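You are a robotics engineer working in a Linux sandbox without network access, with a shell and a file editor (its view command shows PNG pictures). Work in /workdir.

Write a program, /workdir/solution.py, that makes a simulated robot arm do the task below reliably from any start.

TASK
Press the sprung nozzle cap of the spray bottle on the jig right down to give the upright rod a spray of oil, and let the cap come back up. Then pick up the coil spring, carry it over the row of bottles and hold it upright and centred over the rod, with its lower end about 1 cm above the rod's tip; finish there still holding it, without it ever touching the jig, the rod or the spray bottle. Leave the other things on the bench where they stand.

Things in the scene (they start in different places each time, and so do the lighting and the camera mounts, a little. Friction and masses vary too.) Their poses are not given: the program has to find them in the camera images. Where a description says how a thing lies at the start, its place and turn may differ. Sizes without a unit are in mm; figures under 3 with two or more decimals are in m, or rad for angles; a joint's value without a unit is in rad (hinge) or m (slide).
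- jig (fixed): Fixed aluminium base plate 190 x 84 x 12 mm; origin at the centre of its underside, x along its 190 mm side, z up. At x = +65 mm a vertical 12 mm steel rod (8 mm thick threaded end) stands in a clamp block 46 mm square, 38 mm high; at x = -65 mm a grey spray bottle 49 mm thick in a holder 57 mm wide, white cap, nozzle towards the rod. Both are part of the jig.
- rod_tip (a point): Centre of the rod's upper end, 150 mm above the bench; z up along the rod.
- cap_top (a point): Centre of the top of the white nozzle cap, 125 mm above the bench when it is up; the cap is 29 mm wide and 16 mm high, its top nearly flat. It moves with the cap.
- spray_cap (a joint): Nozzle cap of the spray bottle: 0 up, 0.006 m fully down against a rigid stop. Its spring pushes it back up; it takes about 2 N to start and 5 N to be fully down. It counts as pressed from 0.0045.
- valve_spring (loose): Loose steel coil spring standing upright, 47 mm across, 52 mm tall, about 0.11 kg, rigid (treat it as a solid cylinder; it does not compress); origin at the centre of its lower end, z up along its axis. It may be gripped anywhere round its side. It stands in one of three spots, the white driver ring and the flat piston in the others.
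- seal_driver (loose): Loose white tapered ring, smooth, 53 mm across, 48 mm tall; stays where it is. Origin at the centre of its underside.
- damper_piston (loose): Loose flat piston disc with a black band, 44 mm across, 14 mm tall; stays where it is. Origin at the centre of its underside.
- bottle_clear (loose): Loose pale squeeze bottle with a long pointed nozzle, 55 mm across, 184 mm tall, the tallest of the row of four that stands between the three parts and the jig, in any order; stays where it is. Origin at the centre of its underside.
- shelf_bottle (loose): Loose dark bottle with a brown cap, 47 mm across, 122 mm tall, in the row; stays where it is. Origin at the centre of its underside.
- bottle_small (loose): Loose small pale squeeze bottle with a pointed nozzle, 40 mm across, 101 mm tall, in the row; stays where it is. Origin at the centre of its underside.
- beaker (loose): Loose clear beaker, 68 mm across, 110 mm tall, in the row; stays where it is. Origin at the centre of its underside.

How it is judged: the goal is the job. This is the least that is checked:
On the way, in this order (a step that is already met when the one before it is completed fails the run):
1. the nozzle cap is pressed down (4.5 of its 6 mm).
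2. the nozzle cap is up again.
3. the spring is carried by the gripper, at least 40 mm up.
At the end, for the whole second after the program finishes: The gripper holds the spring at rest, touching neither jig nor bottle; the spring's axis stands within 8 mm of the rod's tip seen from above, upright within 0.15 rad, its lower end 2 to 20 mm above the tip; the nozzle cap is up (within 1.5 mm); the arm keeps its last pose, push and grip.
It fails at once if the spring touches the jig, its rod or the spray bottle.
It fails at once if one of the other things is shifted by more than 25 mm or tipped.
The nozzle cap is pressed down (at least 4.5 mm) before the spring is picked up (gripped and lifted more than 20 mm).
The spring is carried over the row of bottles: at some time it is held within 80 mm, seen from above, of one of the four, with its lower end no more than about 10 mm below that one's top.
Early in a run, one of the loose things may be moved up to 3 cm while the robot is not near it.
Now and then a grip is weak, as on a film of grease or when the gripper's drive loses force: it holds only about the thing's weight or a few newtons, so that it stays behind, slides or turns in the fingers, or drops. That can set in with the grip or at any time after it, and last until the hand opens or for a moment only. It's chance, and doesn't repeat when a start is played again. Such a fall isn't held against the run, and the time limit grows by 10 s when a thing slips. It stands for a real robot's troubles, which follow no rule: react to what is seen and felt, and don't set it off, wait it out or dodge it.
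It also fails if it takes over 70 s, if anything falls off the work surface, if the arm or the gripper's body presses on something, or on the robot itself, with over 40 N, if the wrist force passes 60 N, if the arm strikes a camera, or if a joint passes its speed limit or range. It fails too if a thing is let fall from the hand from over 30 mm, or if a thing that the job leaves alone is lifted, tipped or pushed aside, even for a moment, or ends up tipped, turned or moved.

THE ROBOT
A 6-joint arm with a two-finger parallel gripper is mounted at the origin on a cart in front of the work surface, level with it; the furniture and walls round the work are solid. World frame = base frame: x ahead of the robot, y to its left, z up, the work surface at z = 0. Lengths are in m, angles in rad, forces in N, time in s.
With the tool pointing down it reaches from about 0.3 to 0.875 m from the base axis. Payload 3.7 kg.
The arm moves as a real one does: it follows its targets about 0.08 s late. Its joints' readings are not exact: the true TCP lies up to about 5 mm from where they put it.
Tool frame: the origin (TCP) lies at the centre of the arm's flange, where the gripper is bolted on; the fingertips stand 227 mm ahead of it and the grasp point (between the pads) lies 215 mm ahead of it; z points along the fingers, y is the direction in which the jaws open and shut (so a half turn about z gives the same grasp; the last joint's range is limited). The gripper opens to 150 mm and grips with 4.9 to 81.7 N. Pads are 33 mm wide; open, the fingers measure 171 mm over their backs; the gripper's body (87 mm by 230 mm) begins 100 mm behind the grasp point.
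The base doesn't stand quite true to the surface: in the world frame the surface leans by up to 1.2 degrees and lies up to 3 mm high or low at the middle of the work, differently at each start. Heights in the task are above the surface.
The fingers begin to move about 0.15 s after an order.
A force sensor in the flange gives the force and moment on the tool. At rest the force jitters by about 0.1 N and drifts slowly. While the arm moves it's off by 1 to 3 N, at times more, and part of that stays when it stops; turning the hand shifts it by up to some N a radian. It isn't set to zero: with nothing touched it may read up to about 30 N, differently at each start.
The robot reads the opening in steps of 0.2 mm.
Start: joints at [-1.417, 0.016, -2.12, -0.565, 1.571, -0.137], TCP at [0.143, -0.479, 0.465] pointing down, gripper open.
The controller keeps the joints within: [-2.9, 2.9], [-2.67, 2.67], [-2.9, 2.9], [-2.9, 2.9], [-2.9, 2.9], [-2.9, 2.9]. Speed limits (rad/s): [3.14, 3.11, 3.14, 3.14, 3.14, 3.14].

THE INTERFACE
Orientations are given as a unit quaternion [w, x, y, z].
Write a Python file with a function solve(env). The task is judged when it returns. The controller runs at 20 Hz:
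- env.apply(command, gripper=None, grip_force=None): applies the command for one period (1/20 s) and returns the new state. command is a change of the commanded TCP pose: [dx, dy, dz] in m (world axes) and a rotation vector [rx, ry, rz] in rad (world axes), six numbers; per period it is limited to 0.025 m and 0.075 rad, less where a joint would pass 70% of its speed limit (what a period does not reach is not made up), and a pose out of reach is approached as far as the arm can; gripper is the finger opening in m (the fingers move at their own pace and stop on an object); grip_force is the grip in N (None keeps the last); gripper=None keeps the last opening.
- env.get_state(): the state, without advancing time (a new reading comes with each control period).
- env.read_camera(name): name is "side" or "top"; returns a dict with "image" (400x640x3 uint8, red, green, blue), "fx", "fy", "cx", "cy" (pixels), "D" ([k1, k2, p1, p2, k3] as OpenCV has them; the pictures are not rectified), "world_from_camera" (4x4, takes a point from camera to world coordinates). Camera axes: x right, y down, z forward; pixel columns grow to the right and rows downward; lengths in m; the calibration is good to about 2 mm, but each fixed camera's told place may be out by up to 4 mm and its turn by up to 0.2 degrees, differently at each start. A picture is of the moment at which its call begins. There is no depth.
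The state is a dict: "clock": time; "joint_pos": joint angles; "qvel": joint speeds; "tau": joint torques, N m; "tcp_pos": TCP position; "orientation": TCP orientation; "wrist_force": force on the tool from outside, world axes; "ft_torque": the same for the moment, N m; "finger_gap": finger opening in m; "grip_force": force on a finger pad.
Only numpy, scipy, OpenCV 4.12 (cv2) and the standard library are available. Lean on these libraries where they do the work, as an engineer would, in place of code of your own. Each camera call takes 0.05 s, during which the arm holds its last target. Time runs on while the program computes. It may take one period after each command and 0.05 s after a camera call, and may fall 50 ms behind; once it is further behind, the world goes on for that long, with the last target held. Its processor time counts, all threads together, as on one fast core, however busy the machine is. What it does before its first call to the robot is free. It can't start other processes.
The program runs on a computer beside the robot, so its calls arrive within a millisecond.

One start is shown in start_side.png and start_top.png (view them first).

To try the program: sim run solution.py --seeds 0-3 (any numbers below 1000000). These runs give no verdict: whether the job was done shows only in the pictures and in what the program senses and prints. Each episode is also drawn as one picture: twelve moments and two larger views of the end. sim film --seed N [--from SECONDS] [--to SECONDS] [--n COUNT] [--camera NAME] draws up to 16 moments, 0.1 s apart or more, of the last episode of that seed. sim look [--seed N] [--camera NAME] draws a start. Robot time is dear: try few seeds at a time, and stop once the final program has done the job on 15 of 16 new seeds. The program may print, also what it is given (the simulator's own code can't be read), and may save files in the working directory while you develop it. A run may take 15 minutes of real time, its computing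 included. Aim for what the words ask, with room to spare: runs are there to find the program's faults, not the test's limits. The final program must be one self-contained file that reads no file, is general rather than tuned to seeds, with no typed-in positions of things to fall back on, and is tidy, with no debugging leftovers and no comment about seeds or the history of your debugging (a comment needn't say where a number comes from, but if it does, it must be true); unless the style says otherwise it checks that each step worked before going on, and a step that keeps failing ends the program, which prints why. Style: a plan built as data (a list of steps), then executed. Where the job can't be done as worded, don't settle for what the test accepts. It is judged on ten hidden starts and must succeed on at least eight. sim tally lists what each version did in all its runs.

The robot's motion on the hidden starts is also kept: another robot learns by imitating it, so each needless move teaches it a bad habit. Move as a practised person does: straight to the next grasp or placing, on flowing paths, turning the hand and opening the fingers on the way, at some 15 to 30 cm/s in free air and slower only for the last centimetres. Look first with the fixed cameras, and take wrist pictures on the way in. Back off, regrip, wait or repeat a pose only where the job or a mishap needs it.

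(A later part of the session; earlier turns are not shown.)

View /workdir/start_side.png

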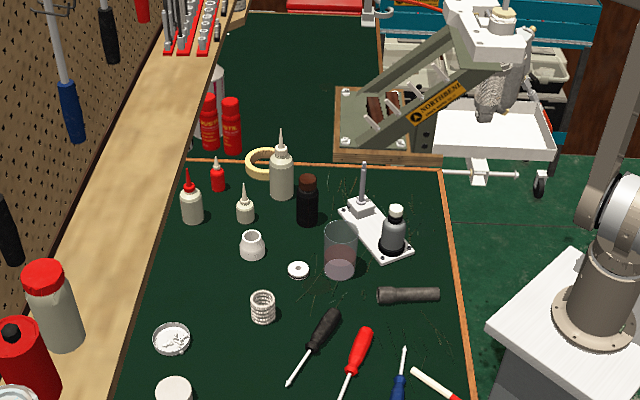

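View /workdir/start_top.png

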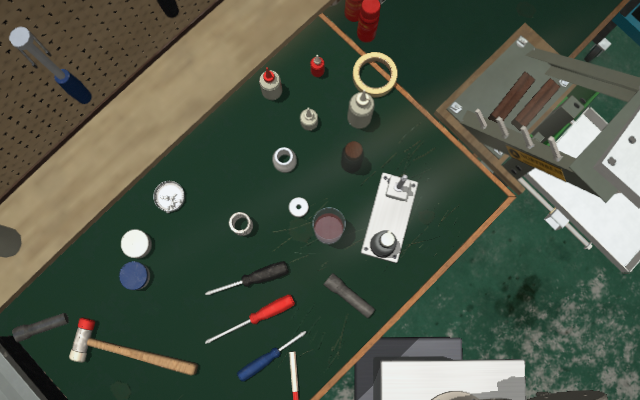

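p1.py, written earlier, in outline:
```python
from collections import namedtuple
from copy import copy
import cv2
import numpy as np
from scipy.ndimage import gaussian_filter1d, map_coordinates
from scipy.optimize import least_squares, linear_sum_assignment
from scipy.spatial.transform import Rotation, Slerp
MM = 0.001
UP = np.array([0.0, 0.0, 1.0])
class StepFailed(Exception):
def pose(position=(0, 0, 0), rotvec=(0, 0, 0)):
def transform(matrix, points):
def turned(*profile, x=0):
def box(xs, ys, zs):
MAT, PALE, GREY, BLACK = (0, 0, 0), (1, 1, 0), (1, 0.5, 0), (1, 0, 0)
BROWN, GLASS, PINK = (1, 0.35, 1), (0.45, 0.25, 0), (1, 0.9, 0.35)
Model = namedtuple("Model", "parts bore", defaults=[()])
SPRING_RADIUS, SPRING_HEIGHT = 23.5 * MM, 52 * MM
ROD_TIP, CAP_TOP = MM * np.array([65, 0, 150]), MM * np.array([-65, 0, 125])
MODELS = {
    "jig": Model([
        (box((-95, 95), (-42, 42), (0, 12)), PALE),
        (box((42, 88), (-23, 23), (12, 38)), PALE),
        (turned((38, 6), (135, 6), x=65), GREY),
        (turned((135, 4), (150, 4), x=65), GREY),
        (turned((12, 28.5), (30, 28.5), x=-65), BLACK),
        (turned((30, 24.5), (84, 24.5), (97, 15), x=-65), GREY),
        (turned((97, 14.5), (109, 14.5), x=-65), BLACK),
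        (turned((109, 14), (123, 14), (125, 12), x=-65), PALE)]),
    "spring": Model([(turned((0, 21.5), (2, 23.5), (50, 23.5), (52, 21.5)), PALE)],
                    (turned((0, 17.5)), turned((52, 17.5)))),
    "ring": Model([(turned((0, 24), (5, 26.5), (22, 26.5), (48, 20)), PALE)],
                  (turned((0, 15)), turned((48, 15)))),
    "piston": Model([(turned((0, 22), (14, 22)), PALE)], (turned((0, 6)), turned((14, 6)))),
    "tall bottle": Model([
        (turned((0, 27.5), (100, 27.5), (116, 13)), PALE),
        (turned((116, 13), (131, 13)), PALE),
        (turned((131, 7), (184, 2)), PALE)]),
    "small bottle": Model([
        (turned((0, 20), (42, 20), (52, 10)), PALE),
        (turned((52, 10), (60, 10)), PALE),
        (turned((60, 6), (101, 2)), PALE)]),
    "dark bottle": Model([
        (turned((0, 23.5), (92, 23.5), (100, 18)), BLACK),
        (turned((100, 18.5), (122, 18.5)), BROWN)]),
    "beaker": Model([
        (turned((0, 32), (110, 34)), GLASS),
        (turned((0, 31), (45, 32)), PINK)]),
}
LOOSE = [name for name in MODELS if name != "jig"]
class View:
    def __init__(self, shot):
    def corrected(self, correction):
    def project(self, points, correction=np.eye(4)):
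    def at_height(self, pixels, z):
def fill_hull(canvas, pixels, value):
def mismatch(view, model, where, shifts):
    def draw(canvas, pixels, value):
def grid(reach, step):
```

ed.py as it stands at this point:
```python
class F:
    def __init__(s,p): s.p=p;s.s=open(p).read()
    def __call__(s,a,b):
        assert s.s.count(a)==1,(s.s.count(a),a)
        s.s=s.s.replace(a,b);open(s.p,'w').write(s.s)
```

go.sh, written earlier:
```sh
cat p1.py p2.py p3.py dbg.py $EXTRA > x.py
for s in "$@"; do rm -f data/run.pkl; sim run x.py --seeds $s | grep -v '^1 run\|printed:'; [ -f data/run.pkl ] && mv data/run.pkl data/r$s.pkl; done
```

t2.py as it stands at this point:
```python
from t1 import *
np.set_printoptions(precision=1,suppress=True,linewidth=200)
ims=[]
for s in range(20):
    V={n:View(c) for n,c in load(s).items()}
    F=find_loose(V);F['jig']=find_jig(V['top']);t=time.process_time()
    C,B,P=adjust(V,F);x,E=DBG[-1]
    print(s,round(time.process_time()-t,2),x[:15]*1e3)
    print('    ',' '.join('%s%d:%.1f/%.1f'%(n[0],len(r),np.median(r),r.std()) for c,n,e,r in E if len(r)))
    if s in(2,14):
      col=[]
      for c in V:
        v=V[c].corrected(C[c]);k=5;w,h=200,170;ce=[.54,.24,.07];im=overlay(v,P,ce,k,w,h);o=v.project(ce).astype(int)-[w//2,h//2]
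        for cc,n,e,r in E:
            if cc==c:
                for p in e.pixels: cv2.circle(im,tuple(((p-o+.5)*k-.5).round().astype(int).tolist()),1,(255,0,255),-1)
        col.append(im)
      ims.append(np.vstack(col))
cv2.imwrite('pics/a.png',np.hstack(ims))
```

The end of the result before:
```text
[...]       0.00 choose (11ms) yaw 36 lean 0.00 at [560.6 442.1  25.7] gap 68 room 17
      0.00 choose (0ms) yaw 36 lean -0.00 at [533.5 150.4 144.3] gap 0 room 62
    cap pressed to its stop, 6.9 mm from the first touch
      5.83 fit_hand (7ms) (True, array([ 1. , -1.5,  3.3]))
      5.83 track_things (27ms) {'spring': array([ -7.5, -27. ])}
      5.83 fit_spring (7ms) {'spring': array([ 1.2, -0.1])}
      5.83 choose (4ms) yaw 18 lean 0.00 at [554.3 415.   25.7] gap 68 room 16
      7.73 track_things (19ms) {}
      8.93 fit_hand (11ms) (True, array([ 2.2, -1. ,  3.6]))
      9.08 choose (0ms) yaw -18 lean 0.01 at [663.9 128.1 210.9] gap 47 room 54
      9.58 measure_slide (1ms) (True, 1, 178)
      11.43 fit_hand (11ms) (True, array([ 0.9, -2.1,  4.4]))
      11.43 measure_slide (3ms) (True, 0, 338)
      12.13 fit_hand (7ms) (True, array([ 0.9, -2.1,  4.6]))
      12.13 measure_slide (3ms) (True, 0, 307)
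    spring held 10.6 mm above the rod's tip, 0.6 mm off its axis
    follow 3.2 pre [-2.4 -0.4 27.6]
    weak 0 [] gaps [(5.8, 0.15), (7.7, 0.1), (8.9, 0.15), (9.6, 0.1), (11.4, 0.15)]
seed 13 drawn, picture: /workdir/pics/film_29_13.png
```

```bash
cd /workdir; cat > ends.py <<'E'
import sys,pickle
from p1 import *
def mk(t):
    im,P,f,c,D=t;return View(dict(image=im,world_from_camera=P,fx=f[0],fy=f[1],cx=c[0],cy=c[1],D=D))
cols=[]
for s in sys.argv[1:]:
    LOG,SL,T,th,ih=pickle.load(open(f'data/r{s}.pkl','rb'));d,H,st=LOG[-1];tip=transform(th['jig'],ROD_TIP);col=[]
    for n,h in(('side',66),('top',48)):
        v=mk(d[n]);k=5;w=48;o=v.project(tip+UP*.025).astype(int)-[w//2,h//2]
        im=cv2.resize(cv2.warpAffine(v.image[...,::-1],np.c_[np.eye(2),-o],(w,h)),None,fx=k,fy=k,interpolation=2)
        im=np.clip(im*1.35,0,255).astype('u1')
        px=lambda P:((v.project(P)-o+.5)*k-.5).round().astype('i4')
        W=pose(tip+UP*.011)
        for p in px(transform(W,outline(v,W,MODELS['spring'].parts[0][0])[0]))[::2]: cv2.circle(im,p.tolist(),1,(0,255,0),-1)
        cv2.circle(im,px(tip).tolist(),2,(0,0,255),-1);cv2.putText(im,s,(3,20),0,.7,(0,255,255),2);col.append(im)
    now,ev,ol,sc=SL[-1];e=cv2.resize(np.dstack([(ev*127+128)]*3).astype('u1'),None,fx=5,fy=5,interpolation=0)
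    cv2.polylines(e,[cv2.convexHull(((ol+.5)*5).astype('i4'))],True,(0,0,255))
    col.append(cv2.warpAffine(e,np.c_[np.eye(2),[50,0]],(240,270)));cols.append(np.vstack(col))
while len(cols)>8 and len(cols)%8: cols.append(cols[0]*0)
cv2.imwrite('pics/a.png',np.vstack([np.hstack(cols[i:i+8]) for i in range(0,len(cols),8)]))
E
python3 ends.py 0 1 2 3 12 13
```

View /workdir/pics/a.png

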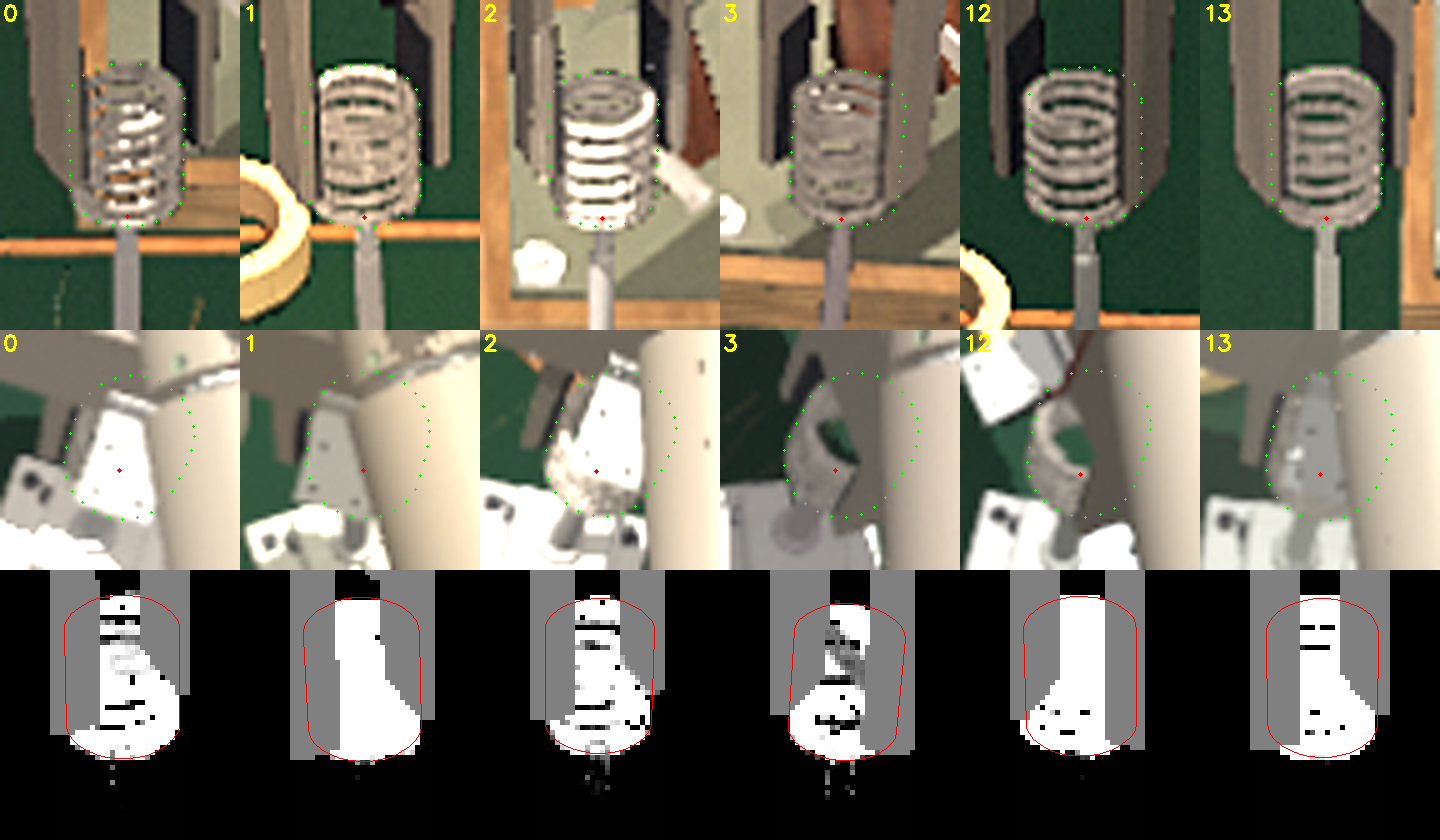

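```bash
cd /workdir; bash go.sh 5 6 8 14 16 20 21 22 | grep -v 'fit_hand.*True\|fit_spring\|{}\|0.00 choose\|drawn'; python3 ends.py 5 6 8 14 16 20 21 22
```

View /workdir/pics/a.png

```text
seed 5: ran (13.47 s, 0.78 s of it while the program computed)
  peaks (forces smoothed over 0.04 s; joint_speed as a share of its limit): {'wrist_N': 14.1, 'joint_speed': 0.42}
    cap pressed to its stop, 6.2 mm from the first touch
      5.58 track_things (34ms) {'spring': array([-25.5,  12. ])}
      5.58 choose (4ms) yaw -114 lean 0.00 at [545.1 426.6  26.9] gap 68 room 18
      8.88 choose (0ms) yaw -66 lean 0.01 at [669.1 114.1 210.4] gap 47 room 53
      9.38 measure_slide (3ms) (False, 0, 9)
      11.38 measure_slide (0ms) (True, 1, 324)
      12.07 measure_slide (0ms) (True, 2, 351)
    spring held 9.6 mm above the rod's tip, 1.2 mm off its axis
    follow 3.1 pre [-1.   3.  26.4]
    weak 1 [11.3  7.3] gaps [(5.6, 0.15), (7.6, 0.1), (8.7, 0.15), (9.4, 0.1), (11.4, 0.15)]
seed 6: ran (11.48 s, 0.68 s of it while the program computed)
  peaks (forces smoothed over 0.04 s; joint_speed as a share of its limit): {'wrist_N': 13.46, 'joint_speed': 0.29}
    cap pressed to its stop, 6.3 mm from the first touch
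      5.18 track_things (33ms) {'spring': array([24. , -1.5])}
      5.18 choose (14ms) yaw -59 lean 0.00 at [574.1 269.2  35.7] gap 68 room 15
      7.43 choose (0ms) yaw -60 lean 0.00 at [633.3 151.7 221.6] gap 47 room 63
      7.93 measure_slide (4ms) (True, 0, 390)
      9.38 measure_slide (0ms) (True, -1, 468)
      10.08 measure_slide (4ms) (True, 0, 434)
    spring held 9.6 mm above the rod's tip, 0.7 mm off its axis
    follow 2.8 pre [-0.3  1.2 37.5]
    weak 0 [] gaps [(5.2, 0.15), (6.3, 0.1), (7.3, 0.15), (7.9, 0.1), (9.4, 0.15)]
seed 8: ran (13.62 s, 0.97 s of it while the program computed)
  peaks (forces smoothed over 0.04 s; joint_speed as a share of its limit): {'wrist_N': 15.37, 'joint_speed': 0.36}
    cap pressed to its stop, 6.6 mm from the first touch
      5.57 track_things (27ms) {'spring': array([15.,  3.])}
      5.57 choose (3ms) yaw 36 lean 0.00 at [517.2 489.4  25.4] gap 68 room 22
      8.82 choose (0ms) yaw -24 lean 0.01 at [540.5 148.4 213.4] gap 47 room 54
      9.32 measure_slide (4ms) (True, -4, 90)
      11.52 measure_slide (0ms) (True, -1, 256)
      12.22 measure_slide (3ms) (True, -1, 287)
    spring held 10.4 mm above the rod's tip, 0.7 mm off its axis
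    follow 3.1 pre [-2.  -1.1 27.8]
    weak 0 [] gaps [(5.6, 0.15), (7.7, 0.1), (8.7, 0.15), (9.3, 0.1), (11.5, 0.15)]
seed 14: ran (13.22 s, 0.87 s of it while the program computed)
  peaks (forces smoothed over 0.04 s; joint_speed as a share of its limit): {'wrist_N': 13.01, 'joint_speed': 0.32}
    cap pressed to its stop, 6.3 mm from the first touch
      5.47 track_things (36ms) {'spring': array([21., -6.])}
      5.47 choose (3ms) yaw -66 lean 0.00 at [449.  396.5  24.7] gap 68 room 19
      8.47 choose (0ms) yaw -65 lean -0.01 at [674.  148.9 214.7] gap 47 room 54
      8.97 measure_slide (3ms) (True, -2, 430)
      11.12 measure_slide (3ms) (True, -1, 339)
      11.82 measure_slide (0ms) (True, -1, 325)
    spring held 10.2 mm above the rod's tip, 0.2 mm off its axis
    follow 2.2 pre [ 0.5 -0.1 27.9]
    weak 0 [] gaps [(5.5, 0.15), (7.3, 0.1), (8.3, 0.15), (9.0, 0.1), (11.1, 0.15)]
seed 16: ran (11.92 s, 0.88 s of it while the program computed)
  peaks (forces smoothed over 0.04 s; joint_speed as a share of its limit): {'wrist_N': 15.27, 'joint_speed': 0.45}
    cap pressed to its stop, 6.9 mm from the first touch
      5.38 track_things (31ms) {'spring': array([ -7.5, -18. ])}
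      5.38 choose (4ms) yaw -36 lean 0.00 at [473.1 224.8  26.7] gap 68 room 16
      7.67 choose (3ms) yaw -36 lean -0.00 at [642.5  90.5 214.7] gap 47 room 53
      8.18 measure_slide (3ms) (True, 0, 401)
      9.82 measure_slide (0ms) (True, -1, 314)
      10.53 measure_slide (0ms) (True, -1, 315)
    spring held 10.3 mm above the rod's tip, 1.0 mm off its axis
    follow 3.1 pre [-0.6  1.2 27.4]
    weak 0 [] gaps [(5.4, 0.15), (6.6, 0.1), (7.5, 0.15), (8.2, 0.1), (9.8, 0.15)]
seed 20: ran (12.72 s, 0.78 s of it while the program computed)
  peaks (forces smoothed over 0.04 s; joint_speed as a share of its limit): {'wrist_N': 19.04, 'joint_speed': 0.35}
    cap pressed to its stop, 7.0 mm from the first touch
      5.28 track_things (31ms) {'spring': array([ -1.5, -22.5])}
      5.28 choose (3ms) yaw -84 lean 0.00 at [498.4 422.3  23.8] gap 68 room 22
      8.28 choose (0ms) yaw -72 lean -0.01 at [550.9 128.3 214.2] gap 47 room 53
      8.78 measure_slide (6ms) (True, -4, 144)
      10.62 measure_slide (0ms) (True, -1, 199)
      11.32 measure_slide (3ms) (True, 0, 253)
    spring held 9.9 mm above the rod's tip, 0.9 mm off its axis
    follow 3.9 pre [ 1.2  1.  27. ]
    weak 0 [] gaps [(5.3, 0.15), (7.1, 0.1), (8.1, 0.15), (8.8, 0.1), (10.6, 0.15)]
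seed 21: ran (14.14 s, 1.09 s of it while the program computed)
  peaks (forces smoothed over 0.04 s; joint_speed as a share of its limit): {'wrist_N': 15.28, 'joint_speed': 0.3}
    cap pressed to its stop, 6.3 mm from the first touch
      5.54 track_things (31ms) {'spring': array([ 16.5, -25.5])}
      5.54 choose (0ms) yaw 36 lean 0.00 at [564.5 432.1  23.3] gap 68 room 29
      9.09 choose (0ms) yaw -24 lean 0.02 at [621.8  46.6 213.5] gap 47 room 53
      9.59 measure_slide (3ms) (True, 1, 102)
      12.04 measure_slide (3ms) (True, 0, 164)
      12.74 measure_slide (0ms) (True, 0, 133)
    spring held 10.7 mm above the rod's tip, 0.4 mm off its axis
    follow 2.4 pre [-3.5  0.4 27.5]
    weak 0 [] gaps [(5.5, 0.15), (7.7, 0.1), (8.9, 0.15), (9.6, 0.1), (12.0, 0.15)]
seed 22: ran (12.47 s, 0.97 s of it while the program computed)
  peaks (forces smoothed over 0.04 s; joint_speed as a share of its limit): {'wrist_N': 12.87, 'joint_speed': 0.29}
    cap pressed to its stop, 6.4 mm from the first touch
      5.72 track_things (34ms) {'spring': array([ 18. , -10.5])}
      5.72 choose (0ms) yaw -41 lean 0.00 at [514.7 389.5  25.2] gap 68 room 16
      8.32 choose (0ms) yaw -42 lean 0.00 at [619.6 191.2 212.7] gap 47 room 54
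      8.82 measure_slide (3ms) (True, -1, 549)
      10.37 measure_slide (0ms) (True, 0, 577)
      11.07 measure_slide (4ms) (True, 0, 538)
    spring held 10.4 mm above the rod's tip, 0.6 mm off its axis
    follow 3.1 pre [-1.   1.8 27.9]
    weak 0 [] gaps [(5.7, 0.15), (7.2, 0.1), (8.2, 0.15), (8.8, 0.1), (10.4, 0.15)]
```

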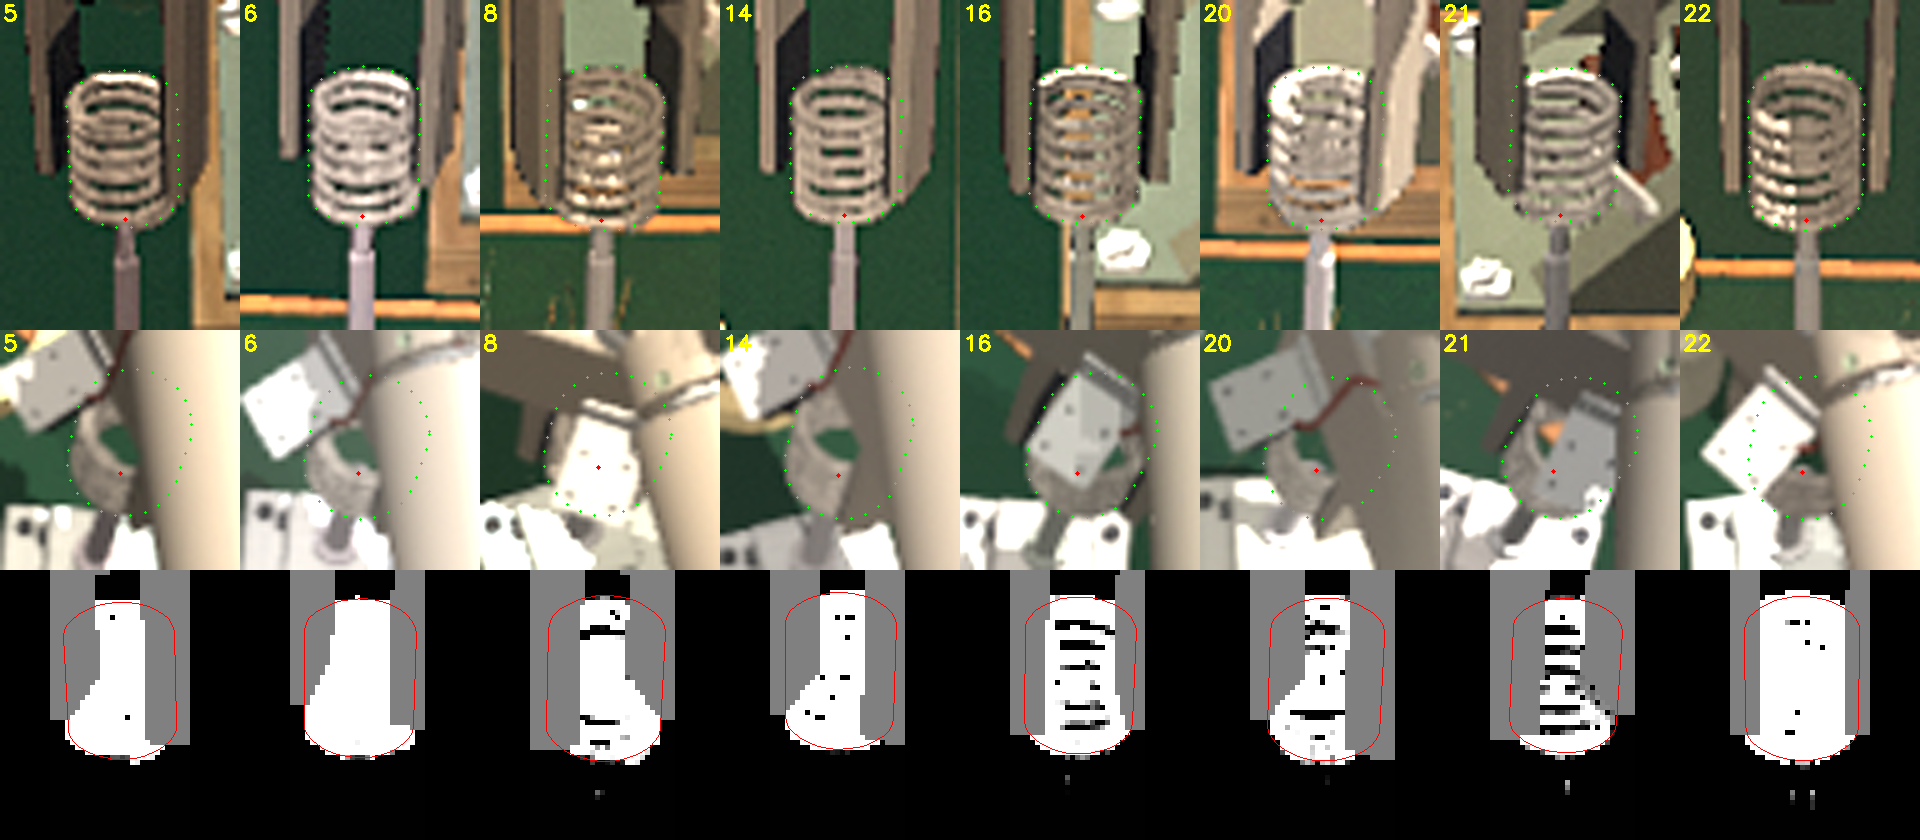

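```bash
cd /workdir; python3 - <<'E'
from ed import F
R=F('p3.py')
R('''            if self.slide > slide + 4 * MM:
                continue
            spring = self.held_spring[:3, 3] - self.rod_tip
            error = UP * HOLD_ABOVE - spring
            if np.linalg''','''            creeping = self.slide > max(slide + 1.5 * MM, 4.5 * MM)
            spring = self.held_spring[:3, 3] - self.rod_tip
            error = UP * (HOVER if creeping else HOLD_ABOVE) - spring
            if not creeping and np.linalg''')
R('''            if SPRING_HEIGHT + TIP_DEPTH - self.in_hand[2, 3] - self.slide < 12 * MM:''','''            gripped_length = SPRING_HEIGHT + TIP_DEPTH - self.in_hand[2, 3] - self.slide
            if gripped_length < 12 * MM:''')
R('''"""Look for the spring where it stood; failing that, clear the view and search the bench."""''','''"""Find the spring where it stood if it stayed behind; else clear the view and search."""''')
R('''        if cost > 0.2:
            aside''','''        if cost > GOOD_MATCH or np.linalg.norm((self.hand - self.grasp)[:2, 3]) > 10 * MM:
            aside''')
R("        if cost > 0.2:","        if cost > GOOD_MATCH:")
R=F('p1.py')
R("POOR_MATCH = 0.35","GOOD_MATCH, POOR_MATCH = 0.2, 0.35")
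E
cat > fa.py <<'E'
_c=Arm.command;ST={'n':0}
def cmd(self,p,r,**k):
    j=JOB[0]
    if j.in_hand is not None and ST['n']==0 and p[2]>j.grasp[2,3]-j.offset[2]+.0003: k['gripper']=.06;ST['n']=1
    _c(self,p,r,**k)
Arm.command=cmd
E
cat > fb.py <<'E'
# really grip 13 mm higher than believed on the first two tries; hide it from the glance on the second
_g=Job.grip_spring;ST={'n':0,'hide':0}
def g(self):
    ST['n']+=1
    if ST['n']<3: self.arm.follow(self.arm.path([self.arm.position+UP*.013],self.arm.rotation))
    _g(self)
    if ST['n']<3: self.in_hand[2,3]-=.013
    ST['hide']=ST['n']==2
_m=Job.measure_slide
def m(self,v):
    if ST['hide']: ST['hide']=0;return False
    return _m(self,v)
Job.measure_slide=m
PLAN[6]=PLAN[6]._replace(action=g)
E
cat > fc.py <<'E'
# slip reported at the rod, then a bench search, then a leaning grasp
_ce=Job.centre_spring;ST={'n':0}
def ce(self):
    ST['n']+=1
    if ST['n']==1: raise StepFailed('injected')
    _ce(self)
def rec(self):
    Job.let_go(self);self.grasp=pose([.02,0])@self.grasp
    ch=Job.choose;Job.choose=lambda s,o,b:ch(s,[x for x in o if abs(x.hand[2,0])>.25 and x.gap<.06] or o,b)
    self.find_spring()
PLAN[8]=PLAN[8]._replace(action=ce,recovery=rec)
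E
for a in "fa.py 23" "fb.py 24" "fc.py 13"; do set -- $a; EXTRA=$1 bash go.sh $2 | grep -v 'fit_hand.*True\|{}\|0.00 choose'; done; python3 ends.py 23 24 13
```

View /workdir/pics/a.png

```text
seed 23: ran (20.06 s, 1.06 s of it while the program computed)
  peaks (forces smoothed over 0.04 s; joint_speed as a share of its limit): {'wrist_N': 15.22, 'joint_speed': 0.37}
    cap pressed to its stop, 6.9 mm from the first touch
      5.16 track_things (31ms) {'spring': array([ 10.5, -21. ])}
      5.16 fit_spring (4ms) {'spring': array([ 0.4, -0.3])}
      5.16 choose (11ms) yaw -90 lean -0.15 at [534.6 415.4  24.3] gap 68 room 17
      8.46 choose (0ms) yaw -78 lean -0.16 at [561.5   1.  216.9] gap 47 room 53
    carry it over the bottles: the spring is not between the fingers
    search 0.040080342 [537.1 415.5  -1.3]
      12.01 fit_spring (3ms) {'spring': array([ 0.5, -1.1])}
      12.01 choose (11ms) yaw -90 lean -0.15 at [537.5 414.7  24.7] gap 68 room 16
      15.16 choose (0ms) yaw -77 lean -0.16 at [561.6   0.2 216.1] gap 47 room 52
      15.66 measure_slide (4ms) (True, -2, 137)
      17.96 measure_slide (4ms) (True, -3, 151)
      18.66 measure_slide (3ms) (True, -2, 143)
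    spring held 9.3 mm above the rod's tip, 0.6 mm off its axis
    follow 2.7 pre [ 4.   0.3 26.8]
    weak 0 [] gaps [(5.2, 0.15), (7.3, 0.1), (8.3, 0.15), (9.2, 0.1), (12.0, 0.25), (13.8, 0.1), (15.0, 0.15), (15.7, 0.1), (18.0, 0.15)]
seed 23 drawn, picture: /workdir/pics/film_38_23.png
seed 24: ran (17.88 s, 1.03 s of it while the program computed)
  peaks (forces smoothed over 0.04 s; joint_speed as a share of its limit): {'wrist_N': 15.17, 'joint_speed': 0.33}
    cap pressed to its stop, 6.4 mm from the first touch
      5.80 track_things (31ms) {'spring': array([ -9. , -28.5])}
      5.80 fit_spring (8ms) {'spring': array([-0.9,  0.3])}
      5.80 choose (79ms) yaw 42 lean -0.15 at [474.8 290.5  26.1] gap 68 room 15
      9.38 choose (0ms) yaw -18 lean -0.16 at [649.  178.8 213. ] gap 47 room 52
      9.88 measure_slide (3ms) (True, 14, 38)
    carry it over the bottles: the spring is slipping
      10.13 measure_slide (0ms) (True, 10, 43)
      12.73 choose (0ms) yaw -17 lean -0.16 at [649.2 178.7 213.2] gap 47 room 52
      15.18 measure_slide (0ms) (True, 15, 403)
      15.78 measure_slide (3ms) (True, 15, 401)
      16.48 measure_slide (0ms) (True, 15, 400)
    spring held 9.3 mm above the rod's tip, 0.8 mm off its axis
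    follow 2.8 pre [ 5.5 -0.6 39.3]
    weak 13 [11.3  7.  11.3  7.  11.4  7.  11.4  7.  11.5  7.  11.5  7.  11.6  7.  11.6  7.  11.7  7.  11.7  7.  11.8  7.  11.8  7. ] gaps [(5.8, 0.23), (7.8, 0.1), (9.2, 0.15), (9.9, 0.1), (10.1, 0.1), (12.6, 0.15), (13.2, 0.1), (15.2, 0.15), (15.8, 0.15)]
seed 24 drawn, picture: /workdir/pics/film_39_24.png
seed 13: ran (24.24 s, 0.84 s of it while the program computed)
  peaks (forces smoothed over 0.04 s; joint_speed as a share of its limit): {'wrist_N': 16.67, 'joint_speed': 0.28}
    cap pressed to its stop, 6.9 mm from the first touch
      5.74 track_things (31ms) {'spring': array([ -7.5, -27. ])}
      5.74 fit_spring (8ms) {'spring': array([ 1.2, -0.1])}
      5.74 choose (3ms) yaw 18 lean 0.00 at [554.3 415.   25.7] gap 68 room 16
      8.99 choose (0ms) yaw -18 lean 0.01 at [663.9 128.1 211. ] gap 47 room 54
      9.49 measure_slide (3ms) (True, 1, 178)
    centre it over the rod: injected
      11.39 measure_slide (3ms) (True, 0, 347)
    search 0.07276934 [553.6 414.8  -0.3]
      17.14 fit_spring (7ms) {'spring': array([-0.7, -1. ])}
      17.14 choose (3ms) yaw 6 lean 0.30 at [553.2 413.7  25.7] gap 58 room 25
      19.79 choose (0ms) yaw -17 lean 0.30 at [661.3 128.9 209.5] gap 47 room 50
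      20.29 measure_slide (3ms) (True, 0, 164)
      22.14 measure_slide (3ms) (True, 1, 265)
      22.84 measure_slide (3ms) (True, 1, 238)
    spring held 10.5 mm above the rod's tip, 0.6 mm off its axis
    follow 2.6 pre [-7.4  0.5 25.1]
    weak 10 [13.9  7.  13.9  7.  14.   7.  14.   7.  14.1  7.  14.1  7.  14.2  7.  14.2  7.  14.3  7.  14.3  7. ] gaps [(5.7, 0.15), (7.6, 0.1), (8.8, 0.15), (9.5, 0.1), (11.4, 0.1), (14.8, 0.1), (17.1, 0.25), (18.4, 0.1), (19.6, 0.15), (20.3, 0.1), (22.1, 0.15)]
seed 13 drawn, picture: /workdir/pics/film_40_13.png
```

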